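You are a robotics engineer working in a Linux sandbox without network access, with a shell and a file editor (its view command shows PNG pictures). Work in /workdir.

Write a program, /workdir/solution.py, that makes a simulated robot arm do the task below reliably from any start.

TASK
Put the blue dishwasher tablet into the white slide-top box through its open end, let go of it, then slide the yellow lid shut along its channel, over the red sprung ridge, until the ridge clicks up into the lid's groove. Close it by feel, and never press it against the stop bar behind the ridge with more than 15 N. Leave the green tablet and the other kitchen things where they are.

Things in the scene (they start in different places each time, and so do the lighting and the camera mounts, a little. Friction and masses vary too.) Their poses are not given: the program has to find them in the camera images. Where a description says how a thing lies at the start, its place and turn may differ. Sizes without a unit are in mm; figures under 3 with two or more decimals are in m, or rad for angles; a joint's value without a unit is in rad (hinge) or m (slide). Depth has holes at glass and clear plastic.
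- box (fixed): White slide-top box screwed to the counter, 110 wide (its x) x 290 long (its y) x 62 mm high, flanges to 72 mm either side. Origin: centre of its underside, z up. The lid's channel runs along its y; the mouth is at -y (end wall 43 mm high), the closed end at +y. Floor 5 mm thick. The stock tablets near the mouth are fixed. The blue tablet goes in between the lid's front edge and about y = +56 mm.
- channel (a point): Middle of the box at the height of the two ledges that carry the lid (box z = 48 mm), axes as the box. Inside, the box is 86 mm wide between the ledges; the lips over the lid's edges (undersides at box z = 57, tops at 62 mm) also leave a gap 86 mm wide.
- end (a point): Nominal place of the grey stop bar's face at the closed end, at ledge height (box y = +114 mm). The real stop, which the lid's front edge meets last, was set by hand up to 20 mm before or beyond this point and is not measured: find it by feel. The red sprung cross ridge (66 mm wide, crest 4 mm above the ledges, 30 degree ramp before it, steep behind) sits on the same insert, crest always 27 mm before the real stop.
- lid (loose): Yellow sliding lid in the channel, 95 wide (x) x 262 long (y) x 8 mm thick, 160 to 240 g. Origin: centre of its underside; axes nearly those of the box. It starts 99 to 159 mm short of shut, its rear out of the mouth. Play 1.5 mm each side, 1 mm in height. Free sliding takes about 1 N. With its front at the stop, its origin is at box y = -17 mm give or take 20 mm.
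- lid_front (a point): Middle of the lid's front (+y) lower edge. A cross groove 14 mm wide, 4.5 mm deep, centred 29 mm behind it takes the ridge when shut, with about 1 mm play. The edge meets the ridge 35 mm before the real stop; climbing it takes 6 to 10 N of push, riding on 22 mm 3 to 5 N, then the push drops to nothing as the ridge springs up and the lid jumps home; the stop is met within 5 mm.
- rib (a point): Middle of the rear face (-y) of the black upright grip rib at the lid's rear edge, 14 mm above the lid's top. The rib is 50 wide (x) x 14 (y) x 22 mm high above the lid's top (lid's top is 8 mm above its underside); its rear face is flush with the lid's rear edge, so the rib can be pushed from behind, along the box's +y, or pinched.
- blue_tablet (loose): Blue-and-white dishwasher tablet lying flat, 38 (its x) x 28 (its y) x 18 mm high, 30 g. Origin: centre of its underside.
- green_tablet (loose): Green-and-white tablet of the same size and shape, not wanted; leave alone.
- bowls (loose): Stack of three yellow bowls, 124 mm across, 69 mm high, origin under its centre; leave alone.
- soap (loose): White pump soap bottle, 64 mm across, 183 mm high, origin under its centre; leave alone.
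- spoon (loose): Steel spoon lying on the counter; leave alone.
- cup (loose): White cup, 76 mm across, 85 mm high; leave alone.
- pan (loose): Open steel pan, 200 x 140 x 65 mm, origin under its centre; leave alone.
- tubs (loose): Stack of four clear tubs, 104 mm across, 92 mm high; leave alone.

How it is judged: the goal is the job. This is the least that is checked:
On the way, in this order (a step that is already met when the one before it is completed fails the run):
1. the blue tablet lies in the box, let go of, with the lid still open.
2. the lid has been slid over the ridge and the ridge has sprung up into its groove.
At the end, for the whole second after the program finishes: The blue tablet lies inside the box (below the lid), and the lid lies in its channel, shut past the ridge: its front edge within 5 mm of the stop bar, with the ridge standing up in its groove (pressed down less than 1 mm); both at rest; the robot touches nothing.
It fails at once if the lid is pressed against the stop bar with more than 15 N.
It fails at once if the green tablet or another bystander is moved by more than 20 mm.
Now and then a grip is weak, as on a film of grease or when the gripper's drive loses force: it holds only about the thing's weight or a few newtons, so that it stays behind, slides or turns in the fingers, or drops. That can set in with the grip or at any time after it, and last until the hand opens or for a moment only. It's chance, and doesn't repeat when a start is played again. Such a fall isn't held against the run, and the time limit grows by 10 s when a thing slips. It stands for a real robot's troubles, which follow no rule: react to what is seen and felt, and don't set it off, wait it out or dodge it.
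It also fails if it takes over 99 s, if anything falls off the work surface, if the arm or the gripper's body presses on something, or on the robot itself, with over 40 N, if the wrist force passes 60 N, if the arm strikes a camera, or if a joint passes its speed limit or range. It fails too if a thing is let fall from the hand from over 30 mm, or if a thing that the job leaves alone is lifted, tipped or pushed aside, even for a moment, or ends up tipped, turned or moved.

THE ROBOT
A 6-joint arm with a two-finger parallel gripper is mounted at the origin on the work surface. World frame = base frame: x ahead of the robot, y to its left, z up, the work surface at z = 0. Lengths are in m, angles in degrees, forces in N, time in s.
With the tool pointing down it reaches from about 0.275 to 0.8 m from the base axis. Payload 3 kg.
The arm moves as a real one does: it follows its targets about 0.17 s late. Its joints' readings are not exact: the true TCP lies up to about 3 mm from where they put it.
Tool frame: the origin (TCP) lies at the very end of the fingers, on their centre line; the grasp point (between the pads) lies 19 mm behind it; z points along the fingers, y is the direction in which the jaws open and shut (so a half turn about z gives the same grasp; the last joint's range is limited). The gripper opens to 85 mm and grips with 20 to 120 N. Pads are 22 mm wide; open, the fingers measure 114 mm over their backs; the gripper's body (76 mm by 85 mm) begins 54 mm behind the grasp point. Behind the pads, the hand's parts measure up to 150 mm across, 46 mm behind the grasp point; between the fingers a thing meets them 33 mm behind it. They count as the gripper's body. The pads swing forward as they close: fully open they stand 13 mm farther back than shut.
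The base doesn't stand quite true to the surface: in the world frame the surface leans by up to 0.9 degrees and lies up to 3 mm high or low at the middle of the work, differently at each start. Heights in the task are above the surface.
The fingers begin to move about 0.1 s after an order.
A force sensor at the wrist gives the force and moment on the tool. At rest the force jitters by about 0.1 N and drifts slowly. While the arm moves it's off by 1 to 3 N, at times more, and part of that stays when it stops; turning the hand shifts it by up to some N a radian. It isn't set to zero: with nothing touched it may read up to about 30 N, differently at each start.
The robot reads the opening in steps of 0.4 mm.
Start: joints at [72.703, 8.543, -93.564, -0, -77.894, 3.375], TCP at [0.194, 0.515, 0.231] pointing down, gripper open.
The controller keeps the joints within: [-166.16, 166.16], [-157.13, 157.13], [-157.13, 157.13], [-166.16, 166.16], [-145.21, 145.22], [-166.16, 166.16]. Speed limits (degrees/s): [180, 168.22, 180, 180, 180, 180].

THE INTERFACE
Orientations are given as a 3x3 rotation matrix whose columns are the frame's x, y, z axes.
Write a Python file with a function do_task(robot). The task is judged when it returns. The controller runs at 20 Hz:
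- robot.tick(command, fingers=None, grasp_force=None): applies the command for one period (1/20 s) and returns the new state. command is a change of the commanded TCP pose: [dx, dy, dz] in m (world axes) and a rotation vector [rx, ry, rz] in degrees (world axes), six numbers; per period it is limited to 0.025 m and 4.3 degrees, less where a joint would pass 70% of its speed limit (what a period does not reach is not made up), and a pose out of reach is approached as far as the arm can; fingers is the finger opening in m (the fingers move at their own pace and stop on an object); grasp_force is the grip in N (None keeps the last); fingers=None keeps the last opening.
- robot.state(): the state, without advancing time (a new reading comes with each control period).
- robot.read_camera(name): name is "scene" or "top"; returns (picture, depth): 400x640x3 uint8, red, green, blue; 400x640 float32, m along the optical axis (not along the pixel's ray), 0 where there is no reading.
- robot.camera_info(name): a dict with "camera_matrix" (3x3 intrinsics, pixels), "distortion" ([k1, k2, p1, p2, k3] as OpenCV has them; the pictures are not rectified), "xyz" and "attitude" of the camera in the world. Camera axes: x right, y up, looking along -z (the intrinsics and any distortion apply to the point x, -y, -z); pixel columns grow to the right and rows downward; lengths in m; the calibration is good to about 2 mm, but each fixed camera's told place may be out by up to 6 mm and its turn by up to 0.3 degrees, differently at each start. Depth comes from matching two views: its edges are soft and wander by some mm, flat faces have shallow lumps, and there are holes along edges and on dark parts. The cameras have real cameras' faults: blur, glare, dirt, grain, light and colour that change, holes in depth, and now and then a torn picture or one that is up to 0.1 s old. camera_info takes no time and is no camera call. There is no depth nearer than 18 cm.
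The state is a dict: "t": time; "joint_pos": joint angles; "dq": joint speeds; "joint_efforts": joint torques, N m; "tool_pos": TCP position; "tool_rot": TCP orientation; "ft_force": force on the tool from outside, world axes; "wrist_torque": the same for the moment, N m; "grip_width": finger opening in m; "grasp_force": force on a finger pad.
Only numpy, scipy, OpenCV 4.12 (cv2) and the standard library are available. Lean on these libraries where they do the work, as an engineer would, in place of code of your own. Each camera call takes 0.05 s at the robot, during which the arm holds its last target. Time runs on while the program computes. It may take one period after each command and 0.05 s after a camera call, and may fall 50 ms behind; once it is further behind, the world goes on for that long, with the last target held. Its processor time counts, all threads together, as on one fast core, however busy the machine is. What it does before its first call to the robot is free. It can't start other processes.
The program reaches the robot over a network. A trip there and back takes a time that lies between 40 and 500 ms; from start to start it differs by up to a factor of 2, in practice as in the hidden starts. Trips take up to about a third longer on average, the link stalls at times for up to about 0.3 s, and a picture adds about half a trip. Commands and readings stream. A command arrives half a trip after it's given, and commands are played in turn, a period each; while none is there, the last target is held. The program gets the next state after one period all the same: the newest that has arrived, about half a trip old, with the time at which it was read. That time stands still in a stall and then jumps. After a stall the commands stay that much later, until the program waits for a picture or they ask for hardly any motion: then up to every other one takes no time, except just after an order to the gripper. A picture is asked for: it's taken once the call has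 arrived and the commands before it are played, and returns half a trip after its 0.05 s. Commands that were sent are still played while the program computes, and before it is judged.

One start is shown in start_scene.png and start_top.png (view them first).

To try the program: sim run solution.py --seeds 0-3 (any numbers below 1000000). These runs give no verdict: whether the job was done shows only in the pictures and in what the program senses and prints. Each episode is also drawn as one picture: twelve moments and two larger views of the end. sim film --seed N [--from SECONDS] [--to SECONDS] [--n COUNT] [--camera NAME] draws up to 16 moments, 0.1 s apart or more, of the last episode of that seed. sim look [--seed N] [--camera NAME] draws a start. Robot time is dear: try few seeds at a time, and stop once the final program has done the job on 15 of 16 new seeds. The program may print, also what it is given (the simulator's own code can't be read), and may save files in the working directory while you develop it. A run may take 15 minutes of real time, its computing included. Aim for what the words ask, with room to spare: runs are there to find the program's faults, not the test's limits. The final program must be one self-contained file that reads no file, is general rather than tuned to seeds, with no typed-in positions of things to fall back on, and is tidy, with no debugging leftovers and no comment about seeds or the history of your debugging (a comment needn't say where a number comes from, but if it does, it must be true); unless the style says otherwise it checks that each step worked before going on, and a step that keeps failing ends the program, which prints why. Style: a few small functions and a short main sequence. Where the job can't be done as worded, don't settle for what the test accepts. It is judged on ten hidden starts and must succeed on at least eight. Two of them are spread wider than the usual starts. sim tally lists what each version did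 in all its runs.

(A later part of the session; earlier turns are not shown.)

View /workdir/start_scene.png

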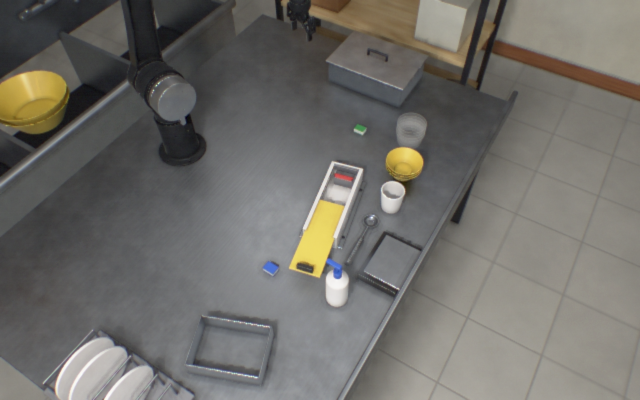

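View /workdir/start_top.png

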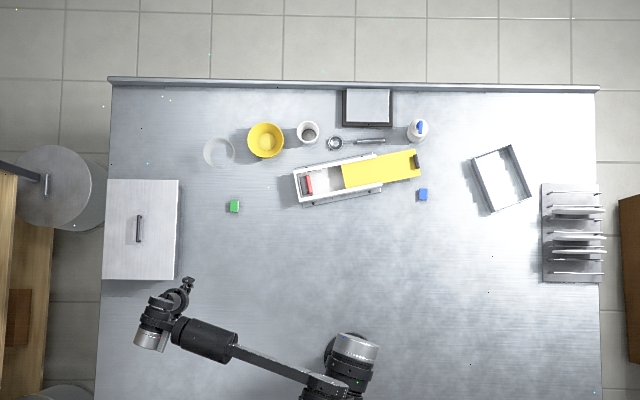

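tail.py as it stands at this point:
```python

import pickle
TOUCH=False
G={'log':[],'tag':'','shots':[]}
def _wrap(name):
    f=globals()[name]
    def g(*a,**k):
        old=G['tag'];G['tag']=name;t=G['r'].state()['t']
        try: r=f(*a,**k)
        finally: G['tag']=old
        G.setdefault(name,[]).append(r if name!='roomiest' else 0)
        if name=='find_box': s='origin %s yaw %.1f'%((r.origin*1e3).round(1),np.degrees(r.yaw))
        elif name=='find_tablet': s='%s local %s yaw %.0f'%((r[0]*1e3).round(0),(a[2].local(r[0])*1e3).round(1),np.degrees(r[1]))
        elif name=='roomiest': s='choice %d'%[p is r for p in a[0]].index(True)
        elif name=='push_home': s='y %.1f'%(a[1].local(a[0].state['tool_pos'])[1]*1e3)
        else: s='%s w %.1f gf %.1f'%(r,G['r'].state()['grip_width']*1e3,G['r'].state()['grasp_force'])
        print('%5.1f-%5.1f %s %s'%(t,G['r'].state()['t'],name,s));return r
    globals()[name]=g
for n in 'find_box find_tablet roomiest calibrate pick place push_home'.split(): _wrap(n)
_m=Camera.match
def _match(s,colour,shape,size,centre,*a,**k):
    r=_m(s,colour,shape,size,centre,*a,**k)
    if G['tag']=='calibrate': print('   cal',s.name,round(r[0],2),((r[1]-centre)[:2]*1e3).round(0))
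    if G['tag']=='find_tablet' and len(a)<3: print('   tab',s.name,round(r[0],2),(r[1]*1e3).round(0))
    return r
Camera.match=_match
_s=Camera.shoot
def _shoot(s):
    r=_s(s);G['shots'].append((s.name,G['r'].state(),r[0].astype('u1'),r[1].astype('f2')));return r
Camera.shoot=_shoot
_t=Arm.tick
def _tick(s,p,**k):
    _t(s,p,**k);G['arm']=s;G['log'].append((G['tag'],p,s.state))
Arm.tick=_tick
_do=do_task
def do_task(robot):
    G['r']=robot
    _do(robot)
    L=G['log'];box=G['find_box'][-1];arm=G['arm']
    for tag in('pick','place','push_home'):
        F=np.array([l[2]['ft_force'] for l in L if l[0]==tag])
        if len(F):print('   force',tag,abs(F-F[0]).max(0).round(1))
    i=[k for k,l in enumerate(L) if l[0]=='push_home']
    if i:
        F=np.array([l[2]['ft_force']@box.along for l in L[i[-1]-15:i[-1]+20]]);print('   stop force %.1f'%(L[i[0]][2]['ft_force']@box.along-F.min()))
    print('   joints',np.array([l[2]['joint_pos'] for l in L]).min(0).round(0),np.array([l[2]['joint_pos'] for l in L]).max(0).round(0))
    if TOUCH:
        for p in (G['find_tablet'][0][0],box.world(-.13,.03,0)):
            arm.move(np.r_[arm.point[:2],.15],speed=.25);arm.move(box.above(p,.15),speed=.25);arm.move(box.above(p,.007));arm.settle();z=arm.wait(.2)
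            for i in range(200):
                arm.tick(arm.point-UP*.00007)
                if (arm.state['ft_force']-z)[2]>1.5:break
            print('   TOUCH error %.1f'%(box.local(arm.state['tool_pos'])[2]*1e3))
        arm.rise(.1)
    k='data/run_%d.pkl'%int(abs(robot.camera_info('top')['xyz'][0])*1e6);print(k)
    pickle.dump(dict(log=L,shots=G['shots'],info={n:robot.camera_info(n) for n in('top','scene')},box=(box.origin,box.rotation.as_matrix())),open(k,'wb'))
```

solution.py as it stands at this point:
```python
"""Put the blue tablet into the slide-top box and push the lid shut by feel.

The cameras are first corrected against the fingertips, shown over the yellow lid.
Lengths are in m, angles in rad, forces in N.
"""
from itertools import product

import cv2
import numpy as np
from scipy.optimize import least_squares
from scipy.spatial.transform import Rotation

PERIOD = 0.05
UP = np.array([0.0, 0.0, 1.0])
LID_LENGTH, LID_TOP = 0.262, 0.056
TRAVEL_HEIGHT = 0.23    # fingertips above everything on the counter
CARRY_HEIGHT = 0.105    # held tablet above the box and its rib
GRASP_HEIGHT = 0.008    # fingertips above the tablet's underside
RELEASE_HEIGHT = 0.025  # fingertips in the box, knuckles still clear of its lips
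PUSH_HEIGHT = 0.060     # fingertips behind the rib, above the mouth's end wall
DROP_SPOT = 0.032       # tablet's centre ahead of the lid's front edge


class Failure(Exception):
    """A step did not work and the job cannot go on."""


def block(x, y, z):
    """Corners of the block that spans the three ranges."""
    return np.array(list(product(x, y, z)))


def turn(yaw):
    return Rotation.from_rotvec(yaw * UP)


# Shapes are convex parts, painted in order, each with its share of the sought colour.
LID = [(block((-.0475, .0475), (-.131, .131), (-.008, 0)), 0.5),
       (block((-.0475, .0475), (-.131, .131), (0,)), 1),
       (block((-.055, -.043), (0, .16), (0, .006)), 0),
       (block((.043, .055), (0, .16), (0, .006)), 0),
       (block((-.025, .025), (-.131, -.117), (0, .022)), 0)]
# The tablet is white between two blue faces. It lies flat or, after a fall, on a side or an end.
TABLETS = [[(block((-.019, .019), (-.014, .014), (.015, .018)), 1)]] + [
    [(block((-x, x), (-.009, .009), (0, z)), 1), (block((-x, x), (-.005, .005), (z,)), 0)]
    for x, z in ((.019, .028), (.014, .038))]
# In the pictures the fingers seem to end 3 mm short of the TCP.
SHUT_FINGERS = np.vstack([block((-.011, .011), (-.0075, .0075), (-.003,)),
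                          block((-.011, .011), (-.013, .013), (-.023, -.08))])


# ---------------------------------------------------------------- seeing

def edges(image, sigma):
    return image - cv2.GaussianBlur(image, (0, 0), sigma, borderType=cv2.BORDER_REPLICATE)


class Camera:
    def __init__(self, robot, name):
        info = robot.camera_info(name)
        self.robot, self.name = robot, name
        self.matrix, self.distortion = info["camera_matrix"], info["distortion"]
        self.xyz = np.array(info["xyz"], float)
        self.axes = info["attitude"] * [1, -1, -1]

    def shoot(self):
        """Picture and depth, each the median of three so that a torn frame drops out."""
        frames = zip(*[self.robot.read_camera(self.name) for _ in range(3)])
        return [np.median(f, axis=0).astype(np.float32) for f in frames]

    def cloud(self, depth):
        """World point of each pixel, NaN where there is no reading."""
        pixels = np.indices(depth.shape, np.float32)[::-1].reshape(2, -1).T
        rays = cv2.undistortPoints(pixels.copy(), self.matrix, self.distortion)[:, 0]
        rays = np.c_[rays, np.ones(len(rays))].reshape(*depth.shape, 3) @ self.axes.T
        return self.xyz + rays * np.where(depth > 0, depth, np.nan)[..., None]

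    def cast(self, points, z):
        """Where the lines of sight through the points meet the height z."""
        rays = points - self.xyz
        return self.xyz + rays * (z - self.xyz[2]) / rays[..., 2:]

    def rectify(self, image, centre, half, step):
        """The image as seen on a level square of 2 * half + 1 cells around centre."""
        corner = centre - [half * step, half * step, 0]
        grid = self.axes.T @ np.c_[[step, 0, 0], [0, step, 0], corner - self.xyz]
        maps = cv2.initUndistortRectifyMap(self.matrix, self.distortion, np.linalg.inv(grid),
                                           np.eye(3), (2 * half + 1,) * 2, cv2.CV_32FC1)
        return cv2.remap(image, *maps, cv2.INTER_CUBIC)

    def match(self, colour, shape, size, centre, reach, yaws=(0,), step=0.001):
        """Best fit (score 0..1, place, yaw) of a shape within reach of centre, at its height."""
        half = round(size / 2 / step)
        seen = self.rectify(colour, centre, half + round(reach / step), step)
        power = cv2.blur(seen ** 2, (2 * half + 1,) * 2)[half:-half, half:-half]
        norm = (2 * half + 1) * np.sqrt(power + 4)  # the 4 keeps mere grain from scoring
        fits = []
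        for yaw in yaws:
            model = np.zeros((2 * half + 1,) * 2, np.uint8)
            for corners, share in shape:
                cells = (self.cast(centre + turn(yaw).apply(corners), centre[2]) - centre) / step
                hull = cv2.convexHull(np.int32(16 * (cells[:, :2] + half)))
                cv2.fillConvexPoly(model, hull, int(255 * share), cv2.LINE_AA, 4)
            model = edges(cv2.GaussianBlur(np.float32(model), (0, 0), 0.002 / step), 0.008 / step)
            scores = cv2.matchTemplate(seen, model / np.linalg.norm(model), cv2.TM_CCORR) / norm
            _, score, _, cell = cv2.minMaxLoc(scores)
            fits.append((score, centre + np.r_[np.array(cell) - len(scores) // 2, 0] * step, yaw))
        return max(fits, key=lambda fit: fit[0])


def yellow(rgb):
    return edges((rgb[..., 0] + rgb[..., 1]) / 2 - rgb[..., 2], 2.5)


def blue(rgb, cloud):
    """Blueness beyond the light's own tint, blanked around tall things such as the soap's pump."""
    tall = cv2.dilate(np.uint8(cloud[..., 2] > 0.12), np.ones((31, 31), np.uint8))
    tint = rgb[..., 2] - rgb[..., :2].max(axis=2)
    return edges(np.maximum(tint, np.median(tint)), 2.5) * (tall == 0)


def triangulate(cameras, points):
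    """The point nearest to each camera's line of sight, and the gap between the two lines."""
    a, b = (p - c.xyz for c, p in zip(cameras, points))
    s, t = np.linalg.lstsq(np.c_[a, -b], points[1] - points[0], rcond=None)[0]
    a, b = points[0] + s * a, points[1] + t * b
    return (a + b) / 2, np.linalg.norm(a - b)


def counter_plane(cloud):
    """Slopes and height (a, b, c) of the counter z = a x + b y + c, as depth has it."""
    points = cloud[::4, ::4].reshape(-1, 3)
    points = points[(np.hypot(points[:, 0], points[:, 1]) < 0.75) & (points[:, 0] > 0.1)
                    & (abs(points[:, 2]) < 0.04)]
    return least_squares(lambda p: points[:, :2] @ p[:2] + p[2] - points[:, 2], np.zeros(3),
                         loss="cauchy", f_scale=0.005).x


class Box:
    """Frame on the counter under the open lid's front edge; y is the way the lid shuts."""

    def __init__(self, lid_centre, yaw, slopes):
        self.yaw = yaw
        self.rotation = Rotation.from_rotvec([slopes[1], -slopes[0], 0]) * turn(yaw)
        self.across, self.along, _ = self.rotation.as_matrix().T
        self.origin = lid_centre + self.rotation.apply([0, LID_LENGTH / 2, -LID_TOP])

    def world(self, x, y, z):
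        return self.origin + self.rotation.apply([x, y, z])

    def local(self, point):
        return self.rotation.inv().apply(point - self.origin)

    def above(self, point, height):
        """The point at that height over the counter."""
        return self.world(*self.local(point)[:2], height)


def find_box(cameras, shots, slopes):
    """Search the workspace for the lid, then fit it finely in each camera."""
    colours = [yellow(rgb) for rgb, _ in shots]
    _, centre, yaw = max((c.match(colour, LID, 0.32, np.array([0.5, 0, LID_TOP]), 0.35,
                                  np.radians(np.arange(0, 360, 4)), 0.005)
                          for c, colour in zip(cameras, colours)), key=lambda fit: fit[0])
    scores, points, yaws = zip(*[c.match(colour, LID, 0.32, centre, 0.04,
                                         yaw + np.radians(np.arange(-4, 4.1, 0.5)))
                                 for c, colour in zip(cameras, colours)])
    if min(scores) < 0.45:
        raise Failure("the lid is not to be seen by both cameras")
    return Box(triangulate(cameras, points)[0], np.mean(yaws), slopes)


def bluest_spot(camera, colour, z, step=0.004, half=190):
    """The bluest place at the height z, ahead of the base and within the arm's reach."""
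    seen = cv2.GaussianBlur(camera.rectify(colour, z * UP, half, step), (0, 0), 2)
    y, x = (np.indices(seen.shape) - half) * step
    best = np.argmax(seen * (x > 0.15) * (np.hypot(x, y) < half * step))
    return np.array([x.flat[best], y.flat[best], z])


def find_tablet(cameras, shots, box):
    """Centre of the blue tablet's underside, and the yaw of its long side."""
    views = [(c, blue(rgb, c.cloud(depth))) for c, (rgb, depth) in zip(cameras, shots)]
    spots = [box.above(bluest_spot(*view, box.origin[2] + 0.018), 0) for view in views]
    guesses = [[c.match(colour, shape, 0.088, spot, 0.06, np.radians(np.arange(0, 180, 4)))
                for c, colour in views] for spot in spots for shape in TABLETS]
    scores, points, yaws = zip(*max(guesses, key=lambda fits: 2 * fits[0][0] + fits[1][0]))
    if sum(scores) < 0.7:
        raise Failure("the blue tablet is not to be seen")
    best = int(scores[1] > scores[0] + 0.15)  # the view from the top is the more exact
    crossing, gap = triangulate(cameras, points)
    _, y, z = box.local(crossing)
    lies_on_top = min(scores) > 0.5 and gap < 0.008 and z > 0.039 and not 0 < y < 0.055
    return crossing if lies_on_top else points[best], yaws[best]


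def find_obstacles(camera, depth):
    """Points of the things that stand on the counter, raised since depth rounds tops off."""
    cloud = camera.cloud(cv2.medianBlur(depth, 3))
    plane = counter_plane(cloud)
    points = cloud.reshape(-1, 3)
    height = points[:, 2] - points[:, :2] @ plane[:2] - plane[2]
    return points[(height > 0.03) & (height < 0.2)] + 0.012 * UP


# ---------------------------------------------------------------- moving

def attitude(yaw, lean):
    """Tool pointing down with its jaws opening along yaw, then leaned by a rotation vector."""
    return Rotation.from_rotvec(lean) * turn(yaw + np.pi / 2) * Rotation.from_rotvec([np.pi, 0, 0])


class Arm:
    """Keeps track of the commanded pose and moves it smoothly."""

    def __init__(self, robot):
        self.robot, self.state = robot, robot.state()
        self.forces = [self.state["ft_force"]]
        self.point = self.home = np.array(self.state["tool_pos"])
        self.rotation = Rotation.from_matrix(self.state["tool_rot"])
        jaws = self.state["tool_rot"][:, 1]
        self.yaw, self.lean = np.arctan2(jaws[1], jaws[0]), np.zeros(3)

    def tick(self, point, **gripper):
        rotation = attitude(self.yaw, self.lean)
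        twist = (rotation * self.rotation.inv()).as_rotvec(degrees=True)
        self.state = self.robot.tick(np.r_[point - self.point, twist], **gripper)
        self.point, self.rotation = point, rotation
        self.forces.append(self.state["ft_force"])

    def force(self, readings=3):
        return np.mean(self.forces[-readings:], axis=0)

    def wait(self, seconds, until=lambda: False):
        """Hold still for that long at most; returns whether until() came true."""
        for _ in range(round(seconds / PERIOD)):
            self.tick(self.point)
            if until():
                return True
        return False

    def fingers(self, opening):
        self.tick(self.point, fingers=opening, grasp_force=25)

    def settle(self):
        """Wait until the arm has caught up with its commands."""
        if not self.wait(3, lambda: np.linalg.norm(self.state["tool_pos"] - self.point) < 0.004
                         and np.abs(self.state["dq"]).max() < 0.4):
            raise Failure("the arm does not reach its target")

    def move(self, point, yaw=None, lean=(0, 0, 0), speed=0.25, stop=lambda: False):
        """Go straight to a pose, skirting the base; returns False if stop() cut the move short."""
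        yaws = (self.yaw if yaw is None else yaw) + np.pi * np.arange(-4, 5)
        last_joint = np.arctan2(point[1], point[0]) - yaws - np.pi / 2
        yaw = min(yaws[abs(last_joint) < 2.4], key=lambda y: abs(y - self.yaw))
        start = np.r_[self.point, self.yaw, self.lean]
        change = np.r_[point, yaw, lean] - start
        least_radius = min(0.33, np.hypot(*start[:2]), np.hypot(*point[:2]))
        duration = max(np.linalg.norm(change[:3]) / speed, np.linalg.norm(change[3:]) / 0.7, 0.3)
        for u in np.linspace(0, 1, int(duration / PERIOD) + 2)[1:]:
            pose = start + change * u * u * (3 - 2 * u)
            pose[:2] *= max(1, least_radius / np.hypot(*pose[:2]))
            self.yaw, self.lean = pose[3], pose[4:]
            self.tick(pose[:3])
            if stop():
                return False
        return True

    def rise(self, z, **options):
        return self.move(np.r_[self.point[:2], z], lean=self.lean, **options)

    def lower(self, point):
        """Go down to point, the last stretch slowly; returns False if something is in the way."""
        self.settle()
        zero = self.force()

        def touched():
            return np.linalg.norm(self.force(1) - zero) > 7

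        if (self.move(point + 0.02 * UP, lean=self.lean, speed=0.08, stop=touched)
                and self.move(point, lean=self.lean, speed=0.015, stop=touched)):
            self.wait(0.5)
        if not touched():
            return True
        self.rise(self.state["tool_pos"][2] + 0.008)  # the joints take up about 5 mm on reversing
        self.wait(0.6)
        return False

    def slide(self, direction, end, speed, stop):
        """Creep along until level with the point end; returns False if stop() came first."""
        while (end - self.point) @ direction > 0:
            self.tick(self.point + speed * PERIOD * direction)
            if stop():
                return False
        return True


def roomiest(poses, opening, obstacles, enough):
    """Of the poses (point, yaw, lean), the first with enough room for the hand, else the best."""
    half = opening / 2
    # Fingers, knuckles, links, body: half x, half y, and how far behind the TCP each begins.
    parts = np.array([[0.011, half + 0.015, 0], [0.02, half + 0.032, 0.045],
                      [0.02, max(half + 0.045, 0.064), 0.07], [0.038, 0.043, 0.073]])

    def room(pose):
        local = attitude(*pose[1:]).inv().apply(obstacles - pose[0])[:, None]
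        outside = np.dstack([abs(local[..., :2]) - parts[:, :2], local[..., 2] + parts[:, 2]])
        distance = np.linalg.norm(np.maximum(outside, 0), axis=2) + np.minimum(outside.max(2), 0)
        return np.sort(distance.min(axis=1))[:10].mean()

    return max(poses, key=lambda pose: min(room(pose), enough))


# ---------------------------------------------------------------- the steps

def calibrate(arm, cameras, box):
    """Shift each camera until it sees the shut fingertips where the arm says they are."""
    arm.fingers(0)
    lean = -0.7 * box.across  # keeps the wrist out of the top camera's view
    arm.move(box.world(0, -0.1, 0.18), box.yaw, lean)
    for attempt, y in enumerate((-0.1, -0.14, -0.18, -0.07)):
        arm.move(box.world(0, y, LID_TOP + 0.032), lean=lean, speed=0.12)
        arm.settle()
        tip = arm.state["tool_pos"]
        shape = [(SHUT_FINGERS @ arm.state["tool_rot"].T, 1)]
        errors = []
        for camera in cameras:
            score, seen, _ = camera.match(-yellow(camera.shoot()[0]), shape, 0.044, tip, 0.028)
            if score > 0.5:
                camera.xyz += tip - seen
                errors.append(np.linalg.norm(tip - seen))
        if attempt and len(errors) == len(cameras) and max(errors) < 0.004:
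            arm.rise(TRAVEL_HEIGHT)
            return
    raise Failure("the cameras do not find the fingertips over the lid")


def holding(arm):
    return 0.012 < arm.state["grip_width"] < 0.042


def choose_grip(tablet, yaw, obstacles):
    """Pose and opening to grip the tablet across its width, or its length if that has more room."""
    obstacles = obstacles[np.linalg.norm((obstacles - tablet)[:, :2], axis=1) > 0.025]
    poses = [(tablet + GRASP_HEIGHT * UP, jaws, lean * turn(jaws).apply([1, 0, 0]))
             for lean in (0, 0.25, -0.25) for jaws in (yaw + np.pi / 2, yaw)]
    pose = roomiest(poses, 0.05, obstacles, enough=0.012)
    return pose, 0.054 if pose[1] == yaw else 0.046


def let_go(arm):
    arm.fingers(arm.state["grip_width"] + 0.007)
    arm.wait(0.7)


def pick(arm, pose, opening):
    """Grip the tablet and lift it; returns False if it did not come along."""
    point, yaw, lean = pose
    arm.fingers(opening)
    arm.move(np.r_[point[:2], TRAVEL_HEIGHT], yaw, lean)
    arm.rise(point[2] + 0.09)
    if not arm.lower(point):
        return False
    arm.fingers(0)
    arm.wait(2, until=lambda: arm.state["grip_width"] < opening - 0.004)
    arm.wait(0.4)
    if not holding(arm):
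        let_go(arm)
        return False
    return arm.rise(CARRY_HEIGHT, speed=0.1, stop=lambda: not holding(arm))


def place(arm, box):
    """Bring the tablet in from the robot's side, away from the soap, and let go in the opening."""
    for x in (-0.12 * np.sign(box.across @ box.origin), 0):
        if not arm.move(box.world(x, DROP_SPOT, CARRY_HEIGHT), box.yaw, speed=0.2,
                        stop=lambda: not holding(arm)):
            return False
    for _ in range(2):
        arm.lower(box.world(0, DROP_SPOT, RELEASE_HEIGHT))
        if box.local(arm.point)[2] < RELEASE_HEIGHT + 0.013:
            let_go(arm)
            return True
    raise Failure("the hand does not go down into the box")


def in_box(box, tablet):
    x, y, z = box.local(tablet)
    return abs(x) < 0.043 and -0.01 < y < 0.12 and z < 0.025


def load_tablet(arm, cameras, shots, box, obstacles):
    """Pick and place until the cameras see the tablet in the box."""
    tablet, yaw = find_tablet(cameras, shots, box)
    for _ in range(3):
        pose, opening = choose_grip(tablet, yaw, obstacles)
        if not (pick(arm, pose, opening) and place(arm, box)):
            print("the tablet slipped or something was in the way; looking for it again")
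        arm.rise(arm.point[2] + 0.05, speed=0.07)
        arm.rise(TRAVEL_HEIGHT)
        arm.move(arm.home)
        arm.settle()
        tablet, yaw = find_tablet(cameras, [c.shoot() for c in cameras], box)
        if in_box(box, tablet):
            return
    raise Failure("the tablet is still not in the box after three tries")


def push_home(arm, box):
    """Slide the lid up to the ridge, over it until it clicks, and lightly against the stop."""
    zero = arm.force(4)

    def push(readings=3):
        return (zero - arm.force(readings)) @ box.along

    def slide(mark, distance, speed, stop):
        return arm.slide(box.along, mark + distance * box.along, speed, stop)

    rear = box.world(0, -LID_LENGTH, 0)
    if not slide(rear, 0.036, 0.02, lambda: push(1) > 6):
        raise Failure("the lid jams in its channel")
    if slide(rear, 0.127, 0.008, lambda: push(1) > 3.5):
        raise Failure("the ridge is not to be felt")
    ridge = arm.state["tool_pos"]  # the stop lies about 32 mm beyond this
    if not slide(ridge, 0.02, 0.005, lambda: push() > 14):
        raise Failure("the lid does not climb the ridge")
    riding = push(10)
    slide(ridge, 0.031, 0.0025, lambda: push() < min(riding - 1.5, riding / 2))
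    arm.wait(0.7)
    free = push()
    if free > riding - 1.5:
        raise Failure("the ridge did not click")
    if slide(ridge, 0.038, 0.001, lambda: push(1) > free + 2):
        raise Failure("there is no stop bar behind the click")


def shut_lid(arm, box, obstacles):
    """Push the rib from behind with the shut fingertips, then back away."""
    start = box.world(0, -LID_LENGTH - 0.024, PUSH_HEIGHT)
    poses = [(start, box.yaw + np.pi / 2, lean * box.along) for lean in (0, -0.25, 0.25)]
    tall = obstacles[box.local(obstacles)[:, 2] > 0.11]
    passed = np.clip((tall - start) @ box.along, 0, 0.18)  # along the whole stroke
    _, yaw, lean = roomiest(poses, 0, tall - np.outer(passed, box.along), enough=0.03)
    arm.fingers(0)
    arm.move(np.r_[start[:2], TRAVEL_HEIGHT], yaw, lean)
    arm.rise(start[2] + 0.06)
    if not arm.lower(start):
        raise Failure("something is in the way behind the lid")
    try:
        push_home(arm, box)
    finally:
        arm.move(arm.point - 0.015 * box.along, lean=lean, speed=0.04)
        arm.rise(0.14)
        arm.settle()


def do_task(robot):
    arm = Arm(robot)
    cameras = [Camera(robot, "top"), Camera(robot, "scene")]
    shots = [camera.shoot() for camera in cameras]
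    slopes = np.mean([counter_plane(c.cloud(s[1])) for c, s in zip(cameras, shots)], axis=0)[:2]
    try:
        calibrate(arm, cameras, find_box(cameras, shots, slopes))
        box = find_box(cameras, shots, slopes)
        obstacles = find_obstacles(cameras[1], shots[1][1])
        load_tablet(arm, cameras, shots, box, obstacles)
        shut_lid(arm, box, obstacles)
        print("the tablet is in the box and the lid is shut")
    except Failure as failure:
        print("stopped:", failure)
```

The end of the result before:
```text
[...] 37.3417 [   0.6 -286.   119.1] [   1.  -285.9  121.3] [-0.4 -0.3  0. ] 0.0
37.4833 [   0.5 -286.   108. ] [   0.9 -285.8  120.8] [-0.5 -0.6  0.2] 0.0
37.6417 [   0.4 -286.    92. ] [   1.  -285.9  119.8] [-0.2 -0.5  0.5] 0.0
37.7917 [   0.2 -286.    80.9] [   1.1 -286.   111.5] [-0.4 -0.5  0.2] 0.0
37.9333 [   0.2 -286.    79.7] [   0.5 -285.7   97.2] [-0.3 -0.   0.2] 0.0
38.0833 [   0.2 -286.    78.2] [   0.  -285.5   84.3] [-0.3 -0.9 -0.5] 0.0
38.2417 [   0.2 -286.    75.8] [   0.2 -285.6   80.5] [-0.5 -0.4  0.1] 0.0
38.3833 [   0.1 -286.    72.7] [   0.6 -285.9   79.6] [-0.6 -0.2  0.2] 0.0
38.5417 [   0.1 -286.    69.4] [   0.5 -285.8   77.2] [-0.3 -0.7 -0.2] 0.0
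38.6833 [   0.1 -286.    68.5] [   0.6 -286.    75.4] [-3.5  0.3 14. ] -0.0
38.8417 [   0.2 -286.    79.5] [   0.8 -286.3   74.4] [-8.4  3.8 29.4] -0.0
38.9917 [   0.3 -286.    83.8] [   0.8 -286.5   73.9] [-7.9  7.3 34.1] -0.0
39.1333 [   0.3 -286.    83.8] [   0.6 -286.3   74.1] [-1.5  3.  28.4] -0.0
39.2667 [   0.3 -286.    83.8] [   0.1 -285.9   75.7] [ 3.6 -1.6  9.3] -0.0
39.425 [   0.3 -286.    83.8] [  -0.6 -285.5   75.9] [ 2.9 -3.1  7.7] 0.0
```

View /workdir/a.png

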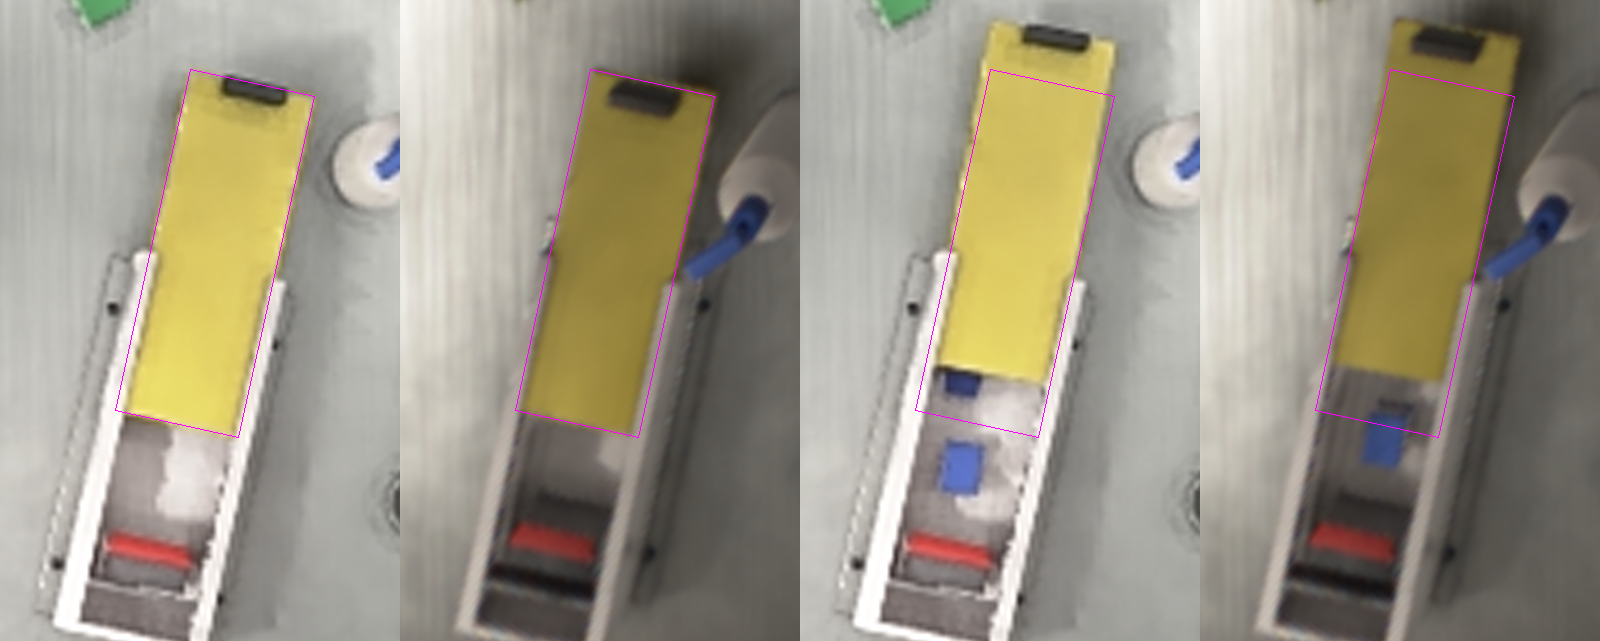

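```bash
cd /workdir; python3 - <<'E'
s=open('solution.py').read()
def rep(a,b):
    global s
    assert s.count(a)==1,a
    s=s.replace(a,b)
rep('''    arm.move(box.world(0, -0.1, 0.18), box.yaw, lean)
    for attempt, y in enumerate((-0.1, -0.14, -0.18, -0.07)):
        arm.move(box.world(0, y, LID_TOP + 0.032), lean=lean, speed=0.12)
''','''    # The cameras' heights cannot be trusted yet, so the height is taken from the base.
    spots = [np.r_[box.world(0, y, 0)[:2], LID_TOP + 0.032] for y in (-0.09, -0.065, -0.115, -0.14)]
    arm.move(spots[0] + 0.09 * UP, box.yaw, lean)
    for attempt, spot in enumerate(spots):
        arm.move(spot, lean=lean, speed=0.12)
''')
rep('"""Pick and place until the cameras see the tablet in the box."""','"""Pick and place until the cameras see the tablet in the box; returns those pictures."""')
rep('''        tablet, yaw = find_tablet(cameras, [c.shoot() for c in cameras], box)
        if in_box(box, tablet):
            return
''','''        shots = [camera.shoot() for camera in cameras]
        tablet, yaw = find_tablet(cameras, shots, box)
        if in_box(box, tablet):
            return shots
''')
rep('''        load_tablet(arm, cameras, shots, box, obstacles)
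        shut_lid(arm, box, obstacles)
''','''        shots = load_tablet(arm, cameras, shots, box, obstacles)
        shut_lid(arm, find_box(cameras, shots, slopes), obstacles)
''')
rep("slide(rear, 0.127,","slide(rear, 0.15,")
open('solution.py','w').write(s)
E
awk 'length>100' solution.py; cat solution.py tail.py | sed 's/^TOUCH=False/TOUCH=True/' > dev.py; sim run dev.py --seeds 103,0 | grep -v "tab "
```

```text
seed 103: ran (71.08 s, 1.65 s of it while the program computed)
  peaks (forces smoothed over 0.04 s; joint_speed as a share of its limit): {'wrist_N': 10.07, 'joint_speed': 0.41}
  printed:
      1.6-  1.9 find_box origin [551.1  -5.1 -27.2] yaw 12.8
       cal top 0.83 [ 1. 18.]
       cal scene 0.89 [  2. -11.]
       cal top 0.82 [-1.  0.]
       cal scene 0.88 [ 0. -1.]
      1.9- 10.8 calibrate None w 0.0 gf 0.0
     10.8- 11.1 find_box origin [554.  -15.2   2.9] yaw 12.8
     11.1- 11.5 find_tablet [460. 301.   3.] local [-21.7 329.2  -0. ] yaw 56
     11.5- 11.5 roomiest choice 0
     11.5- 18.9 pick True w 26.9 gf 26.0
     18.9- 25.5 place True w 33.7 gf 0.0
     31.5- 31.8 find_tablet [551.  19.   3.] local [ 4.8 34.  -0. ] yaw 104
     31.8- 32.1 find_box origin [554.7 -16.1   4.7] yaw 12.8
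     32.1- 32.1 roomiest choice 0
     39.4- 60.1 push_home y -146.0
    the tablet is in the box and the lid is shut
       force pick [ 2.8  2.9 11.9]
       force place [1.9 1.6 1.2]
       force push_home [1.8 8.7 1.1]
       stop force 2.8
       joints [ -23.  -13. -120.  -48.  -82.  -99.] [ 73.  36. -69.   0. -53.   3.]
       TOUCH error 7.6
       TOUCH error 7.5
    data/run_236811.pkl
seed 0: ran (88.18 s, 1.69 s of it while the program computed)
  peaks (forces smoothed over 0.04 s; joint_speed as a share of its limit): {'wrist_N': 16.36, 'joint_speed': 0.28}
  printed:
      2.0-  2.3 find_box origin [624.1 161.5  18.1] yaw 343.5
       cal top 0.82 [4. 3.]
       cal scene 0.87 [-6.  5.]
       cal top 0.82 [0. 0.]
       cal scene 0.88 [1. 1.]
      2.3- 11.8 calibrate None w 0.0 gf 0.0
     11.8- 12.1 find_box origin [623.4 160.3   8.2] yaw 343.5
     12.1- 12.5 find_tablet [ 536. -241.    4.] local [  30.  -409.4   -0. ] yaw 164
     12.5- 12.5 roomiest choice 0
     12.5- 20.8 pick True w 27.3 gf 24.9
     20.8- 28.2 place True w 34.1 gf 0.0
     34.5- 34.9 find_tablet [633. 202.   8.] local [-2.8 42.9 -0.1] yaw 164
     34.9- 35.2 find_box origin [623.3 161.1   7.3] yaw 343.5
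     35.2- 35.2 roomiest choice 0
     41.7- 63.6 push_home y -138.9
    the tablet is in the box and the lid is shut
       force pick [ 2.1  1.9 11.7]
       force place [2.9 2.3 1.2]
       force push_home [2.6 9.5 1.2]
       stop force 6.7
       joints [ -21.  -12. -113.  -29. -103.  -54.] [ 73.  46. -67.   0. -55.  22.]
       TOUCH error -0.4
       TOUCH error -1.9
    data/run_252398.pkl
seed 0 drawn, picture: /workdir/pics/film_51_0.png
seed 103 drawn, picture: /workdir/pics/film_51_103.png
2 run
```

```bash
cd /workdir; sim run solution.py --seeds 200-207 | grep -v "printed:"
```

```text
seed 200: ran (63.14 s, 1.52 s of it while the program computed)
  peaks (forces smoothed over 0.04 s; joint_speed as a share of its limit): {'wrist_N': 10.05, 'joint_speed': 0.28}
    the tablet is in the box and the lid is shut
seed 201: ran (63.03 s, 1.49 s of it while the program computed)
  peaks (forces smoothed over 0.04 s; joint_speed as a share of its limit): {'wrist_N': 10.97, 'joint_speed': 0.35}
    the tablet is in the box and the lid is shut
seed 202: ran (66.92 s, 1.47 s of it while the program computed)
  peaks (forces smoothed over 0.04 s; joint_speed as a share of its limit): {'wrist_N': 9.44, 'joint_speed': 0.3}
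    the tablet is in the box and the lid is shut
seed 203: ran (65.4 s, 1.57 s of it while the program computed)
  peaks (forces smoothed over 0.04 s; joint_speed as a share of its limit): {'wrist_N': 10.92, 'joint_speed': 0.36}
    the tablet is in the box and the lid is shut
seed 204: ran (66.66 s, 1.51 s of it while the program computed)
  peaks (forces smoothed over 0.04 s; joint_speed as a share of its limit): {'wrist_N': 11.23, 'joint_speed': 0.3}
    the tablet is in the box and the lid is shut
seed 205: ran (66.49 s, 1.52 s of it while the program computed)
  peaks (forces smoothed over 0.04 s; joint_speed as a share of its limit): {'wrist_N': 10.19, 'joint_speed': 0.44}
    the tablet is in the box and the lid is shut
seed 206: ran (69.38 s, 1.54 s of it while the program computed)
  peaks (forces smoothed over 0.04 s; joint_speed as a share of its limit): {'wrist_N': 8.9, 'joint_speed': 0.33}
    the tablet is in the box and the lid is shut
seed 207: ran (64.8 s, 1.51 s of it while the program computed)
  peaks (forces smoothed over 0.04 s; joint_speed as a share of its limit): {'wrist_N': 8.9, 'joint_speed': 0.3}
    the tablet is in the box and the lid is shut
seed 200 drawn, picture: /workdir/pics/film_59_200.png
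seed 201 drawn, picture: /workdir/pics/film_59_201.png
seed 202 drawn, picture: /workdir/pics/film_59_202.png
seed 203 drawn, picture: /workdir/pics/film_59_203.png
seed 204 drawn, picture: /workdir/pics/film_59_204.png
seed 205 drawn, picture: /workdir/pics/film_59_205.png
seed 206 drawn, picture: /workdir/pics/film_59_206.png
seed 207 drawn, picture: /workdir/pics/film_59_207.png
8 run
```

```bash
cd /workdir; sim run solution.py --seeds 208-215 | grep -v "printed:\|drawn"; cat > m.py <<'E'
import cv2,glob,numpy as np
for name,seeds in(('a',range(200,208)),('b',range(208,216))):
    t=[]
    for s in seeds:
        im=cv2.imread(glob.glob('pics/film_*_%d.png'%s)[0])
        st=cv2.resize(im[0:225,0:300],(600,450),interpolation=cv2.INTER_CUBIC)[100:450,130:470]
        mid=cv2.resize(im[225:450,600:900],(600,450),interpolation=cv2.INTER_CUBIC)[100:450,130:470]
        en=im[775:1125,730:1070]
        x=np.hstack([st,mid[:,90:260],en]).copy();cv2.putText(x,str(s),(5,20),0,.7,(0,0,255),2);t.append(x)
    cv2.imwrite(name+'.png',np.hstack([np.vstack(t[:4]),np.vstack(t[4:])]))
E
python3 m.py
```

View /workdir/a.png

View /workdir/b.png

```text
seed 208: ran (65.84 s, 1.44 s of it while the program computed)
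  peaks (forces smoothed over 0.04 s; joint_speed as a share of its limit): {'wrist_N': 9.45, 'joint_speed': 0.33}
    the tablet is in the box and the lid is shut
seed 209: ran (65.94 s, 1.48 s of it while the program computed)
  peaks (forces smoothed over 0.04 s; joint_speed as a share of its limit): {'wrist_N': 10.03, 'joint_speed': 0.34}
    the tablet is in the box and the lid is shut
seed 210: ran (70.63 s, 1.48 s of it while the program computed)
  peaks (forces smoothed over 0.04 s; joint_speed as a share of its limit): {'wrist_N': 9.94, 'joint_speed': 0.28}
    the tablet is in the box and the lid is shut
seed 211: ran (62.92 s, 1.45 s of it while the program computed)
  peaks (forces smoothed over 0.04 s; joint_speed as a share of its limit): {'wrist_N': 7.84, 'joint_speed': 0.28}
    the tablet is in the box and the lid is shut
seed 212: ran (72.47 s, 1.55 s of it while the program computed)
  peaks (forces smoothed over 0.04 s; joint_speed as a share of its limit): {'wrist_N': 11.19, 'joint_speed': 0.33}
    the tablet is in the box and the lid is shut
seed 213: ran (63.85 s, 1.52 s of it while the program computed)
  peaks (forces smoothed over 0.04 s; joint_speed as a share of its limit): {'wrist_N': 10.34, 'joint_speed': 0.35}
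    the tablet is in the box and the lid is shut
seed 214: ran (63.14 s, 1.48 s of it while the program computed)
  peaks (forces smoothed over 0.04 s; joint_speed as a share of its limit): {'wrist_N': 10.92, 'joint_speed': 0.36}
    the tablet is in the box and the lid is shut
seed 215: ran (69.09 s, 1.57 s of it while the program computed)
  peaks (forces smoothed over 0.04 s; joint_speed as a share of its limit): {'wrist_N': 9.46, 'joint_speed': 0.27}
    the tablet is in the box and the lid is shut
8 run
```

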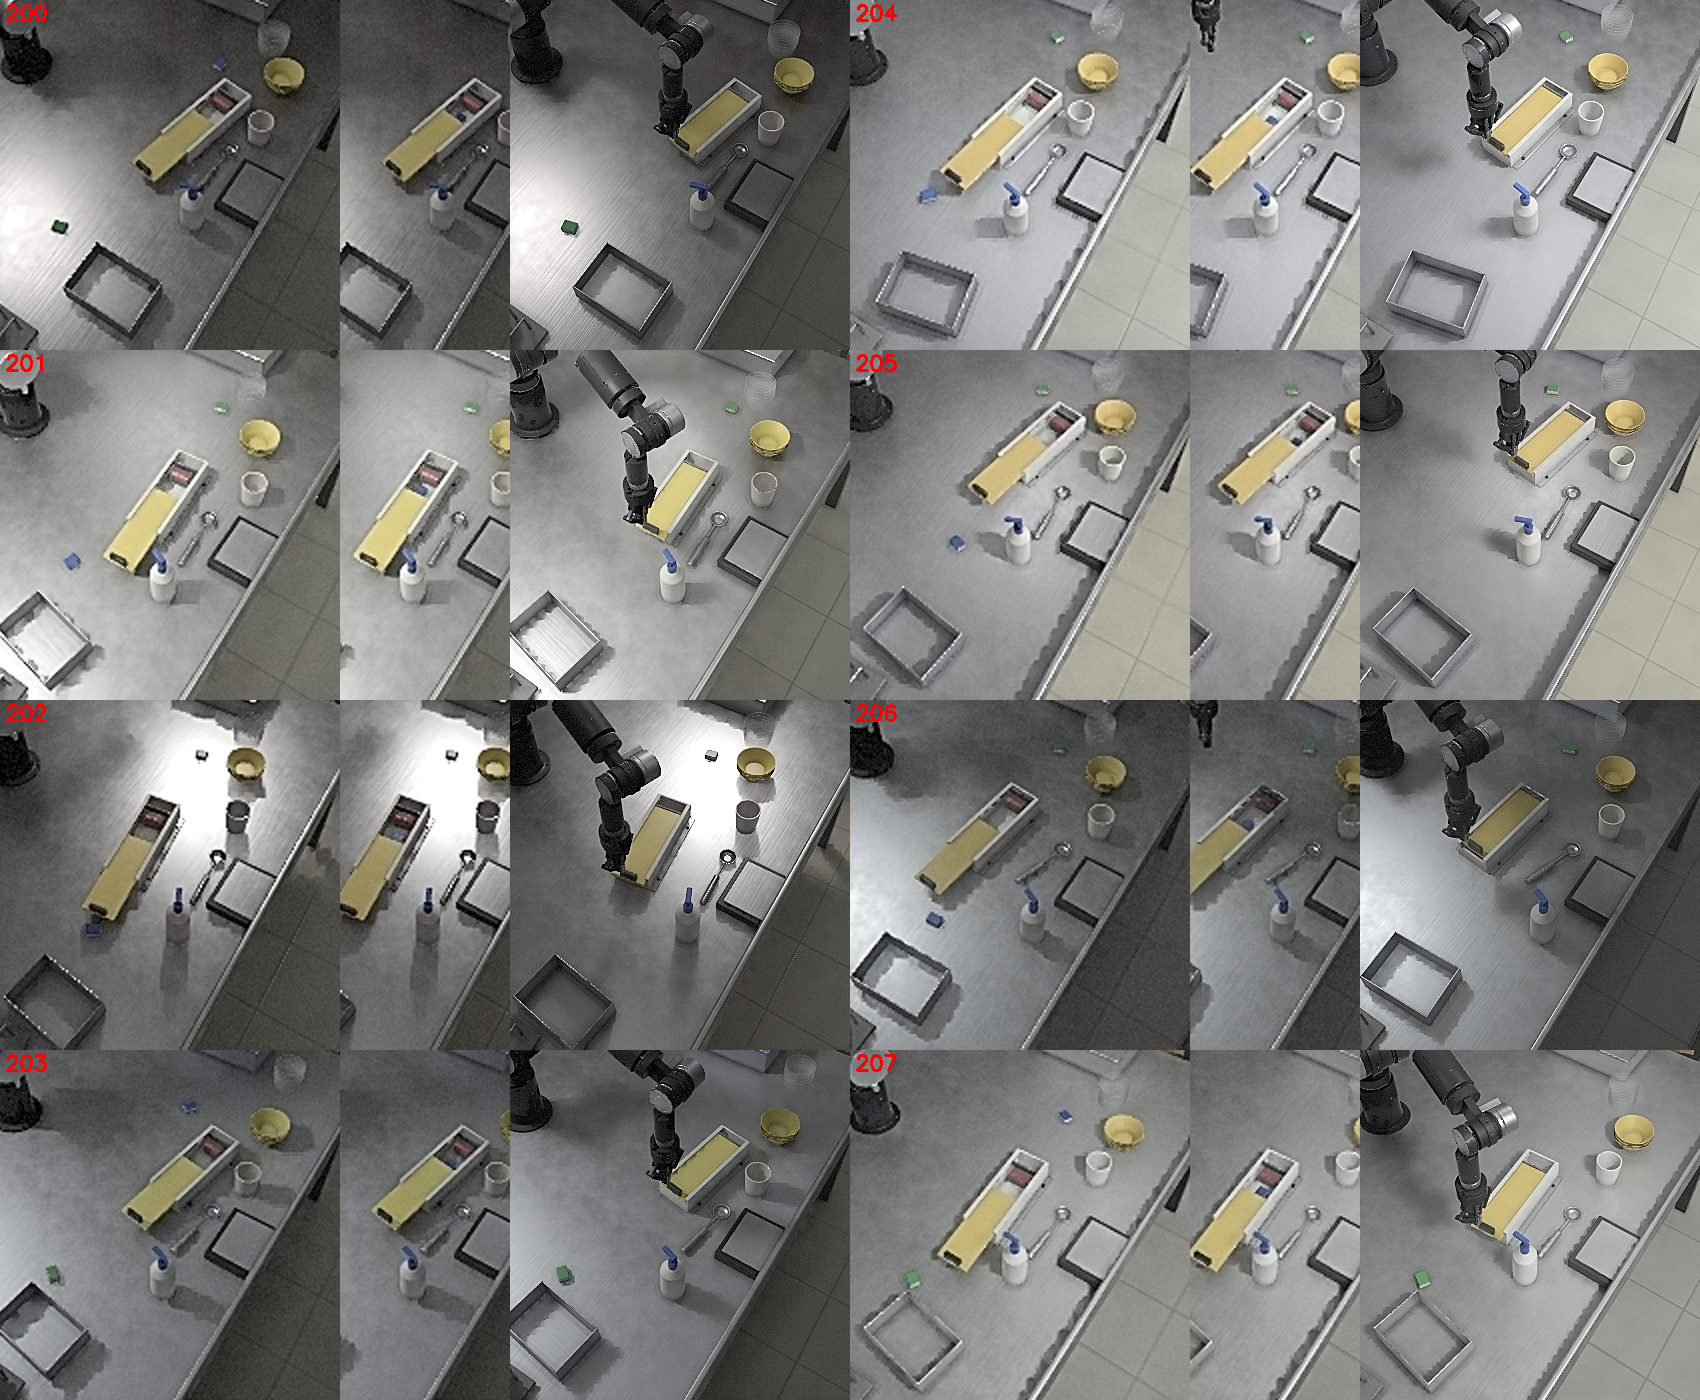

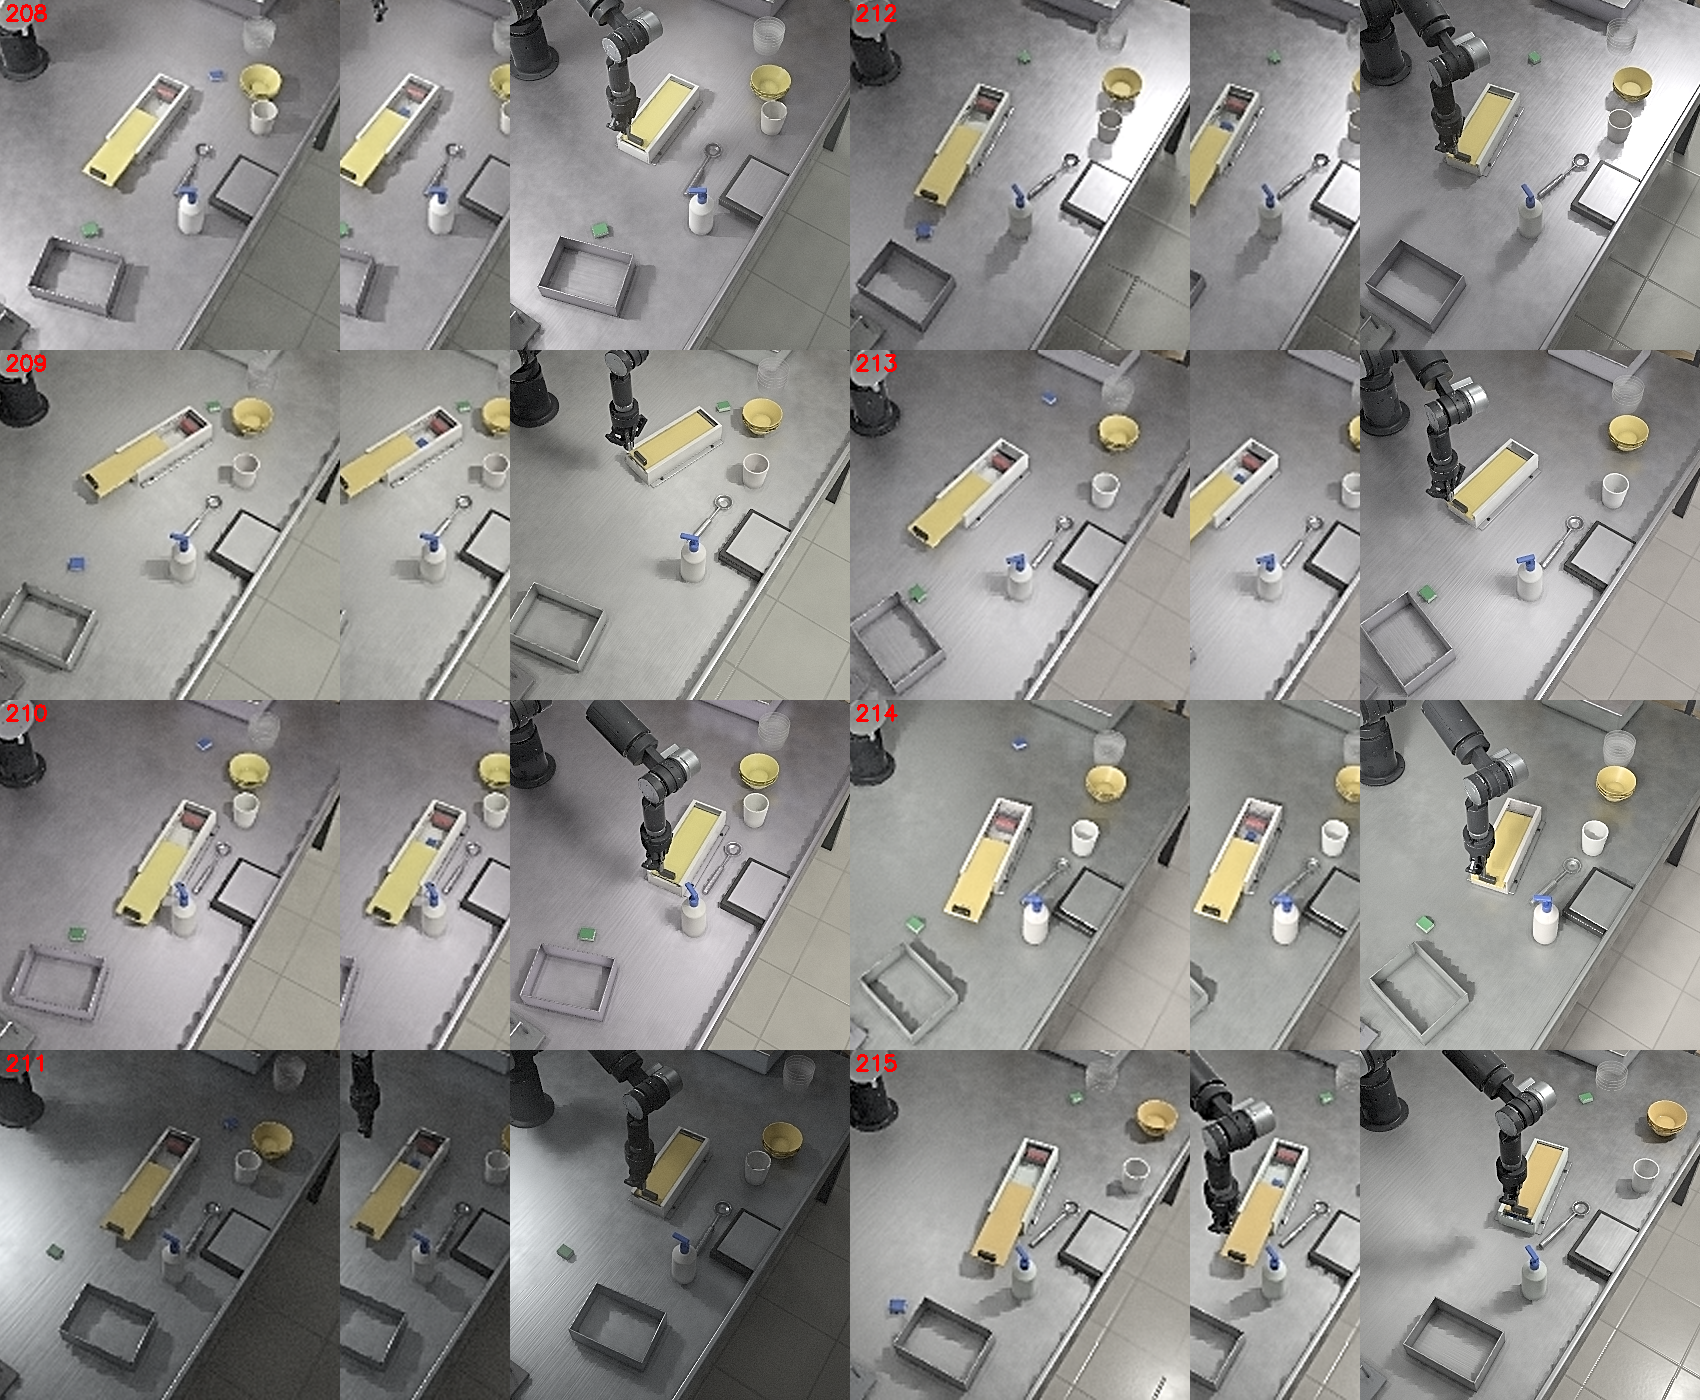

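```bash
cd /workdir; rm -rf data __pycache__ a.png b.png c.png cap.py dev.py ex1.py inj.py m.py per.py t?.py tail.py v*.py; ls; sim tally | tail -30; grep -n "#" solution.py | cut -c1-130
```

```text
pics
solution.py
start_scene.png
start_top.png
version 1, cap.py: 6 runs, on seeds 0-5; peak wrist force 0 N, highest fall 0 mm, largest shift of a thing to be left alone 0 mm
version 2, ex1.py: 1 runs, on seeds 3; peak wrist force 27 N, highest fall 0 mm, largest shift of a thing to be left alone 0 mm
version 3, cap.py: 18 runs, on seeds 6-23; peak wrist force 0 N, highest fall 0 mm, largest shift of a thing to be left alone 0 mm
version 4, dev.py: 2 runs, on seeds 0-1; peak wrist force 10 N, highest fall 4 mm, largest shift of a thing to be left alone 0 mm
version 5, dev.py: 4 runs, on seeds 9,15,20,23; peak wrist force 46 N, highest fall 4 mm, largest shift of a thing to be left alone 0 mm
version 6, dev.py: 3 runs, on seeds 14,20,22; peak wrist force 13 N, highest fall 6 mm, largest shift of a thing to be left alone 0 mm
version 7, dev.py: 4 runs, on seeds 9,12,15,20; peak wrist force 61 N, highest fall 75 mm, largest shift of a thing to be left alone 0 mm
version 8, dev.py: 2 runs, on seeds 0,11; peak wrist force 11 N, highest fall 4 mm, largest shift of a thing to be left alone 0 mm
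version 9, solution.py: 8 runs, on seeds 100-107; peak wrist force 36 N, highest fall 8 mm, largest shift of a thing to be left alone 0 mm
version 10, dev.py: 1 runs, on seeds 103; peak wrist force 36 N, highest fall 3 mm, largest shift of a thing to be left alone 0 mm
version 11, dev.py: 2 runs, on seeds 0,103; peak wrist force 16 N, highest fall 4 mm, largest shift of a thing to be left alone 0 mm
version 12, solution.py as it stands: 16 runs, on seeds 200-215; peak wrist force 11 N, highest fall 6 mm, largest shift of a thing to be left alone 0 mm
16:TRAVEL_HEIGHT = 0.23    # fingertips above everything on the counter
17:CARRY_HEIGHT = 0.105    # held tablet above the box and its rib
18:GRASP_HEIGHT = 0.008    # fingertips above the tablet's underside
19:RELEASE_HEIGHT = 0.025  # fingertips in the box, knuckles still clear of its lips
20:PUSH_HEIGHT = 0.060     # fingertips behind the rib, above the mouth's end wall
21:DROP_SPOT = 0.032       # tablet's centre ahead of the lid's front edge
37:# Shapes are convex parts, painted in order, each with its share of the sought colour.
43:# The tablet is white between two blue faces. It lies flat or, after a fall, on a side or an end.
47:# In the pictures the fingers seem to end 3 mm short of the TCP.
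52:# ---------------------------------------------------------------- seeing
96:        norm = (2 * half + 1) * np.sqrt(power + 4)  # the 4 keeps mere grain from scoring
190:    best = int(scores[1] > scores[0] + 0.15)  # the view from the top is the more exact
206:# ---------------------------------------------------------------- moving
285:        self.rise(self.state["tool_pos"][2] + 0.008)  # the joints take up about 5 mm on reversing
301:    # Fingers, knuckles, links, body: half x, half y, and how far behind the TCP each begins.
314:# ---------------------------------------------------------------- the steps
319:    lean = -0.7 * box.across  # keeps the wrist out of the top camera's view
320:    # The cameras' heights cannot be trusted yet, so the height is taken from the base.
427:    ridge = arm.state["tool_pos"]  # the stop lies about 32 mm beyond this
445:    passed = np.clip((tall - start) @ box.along, 0, 0.18)  # along the whole stroke
```

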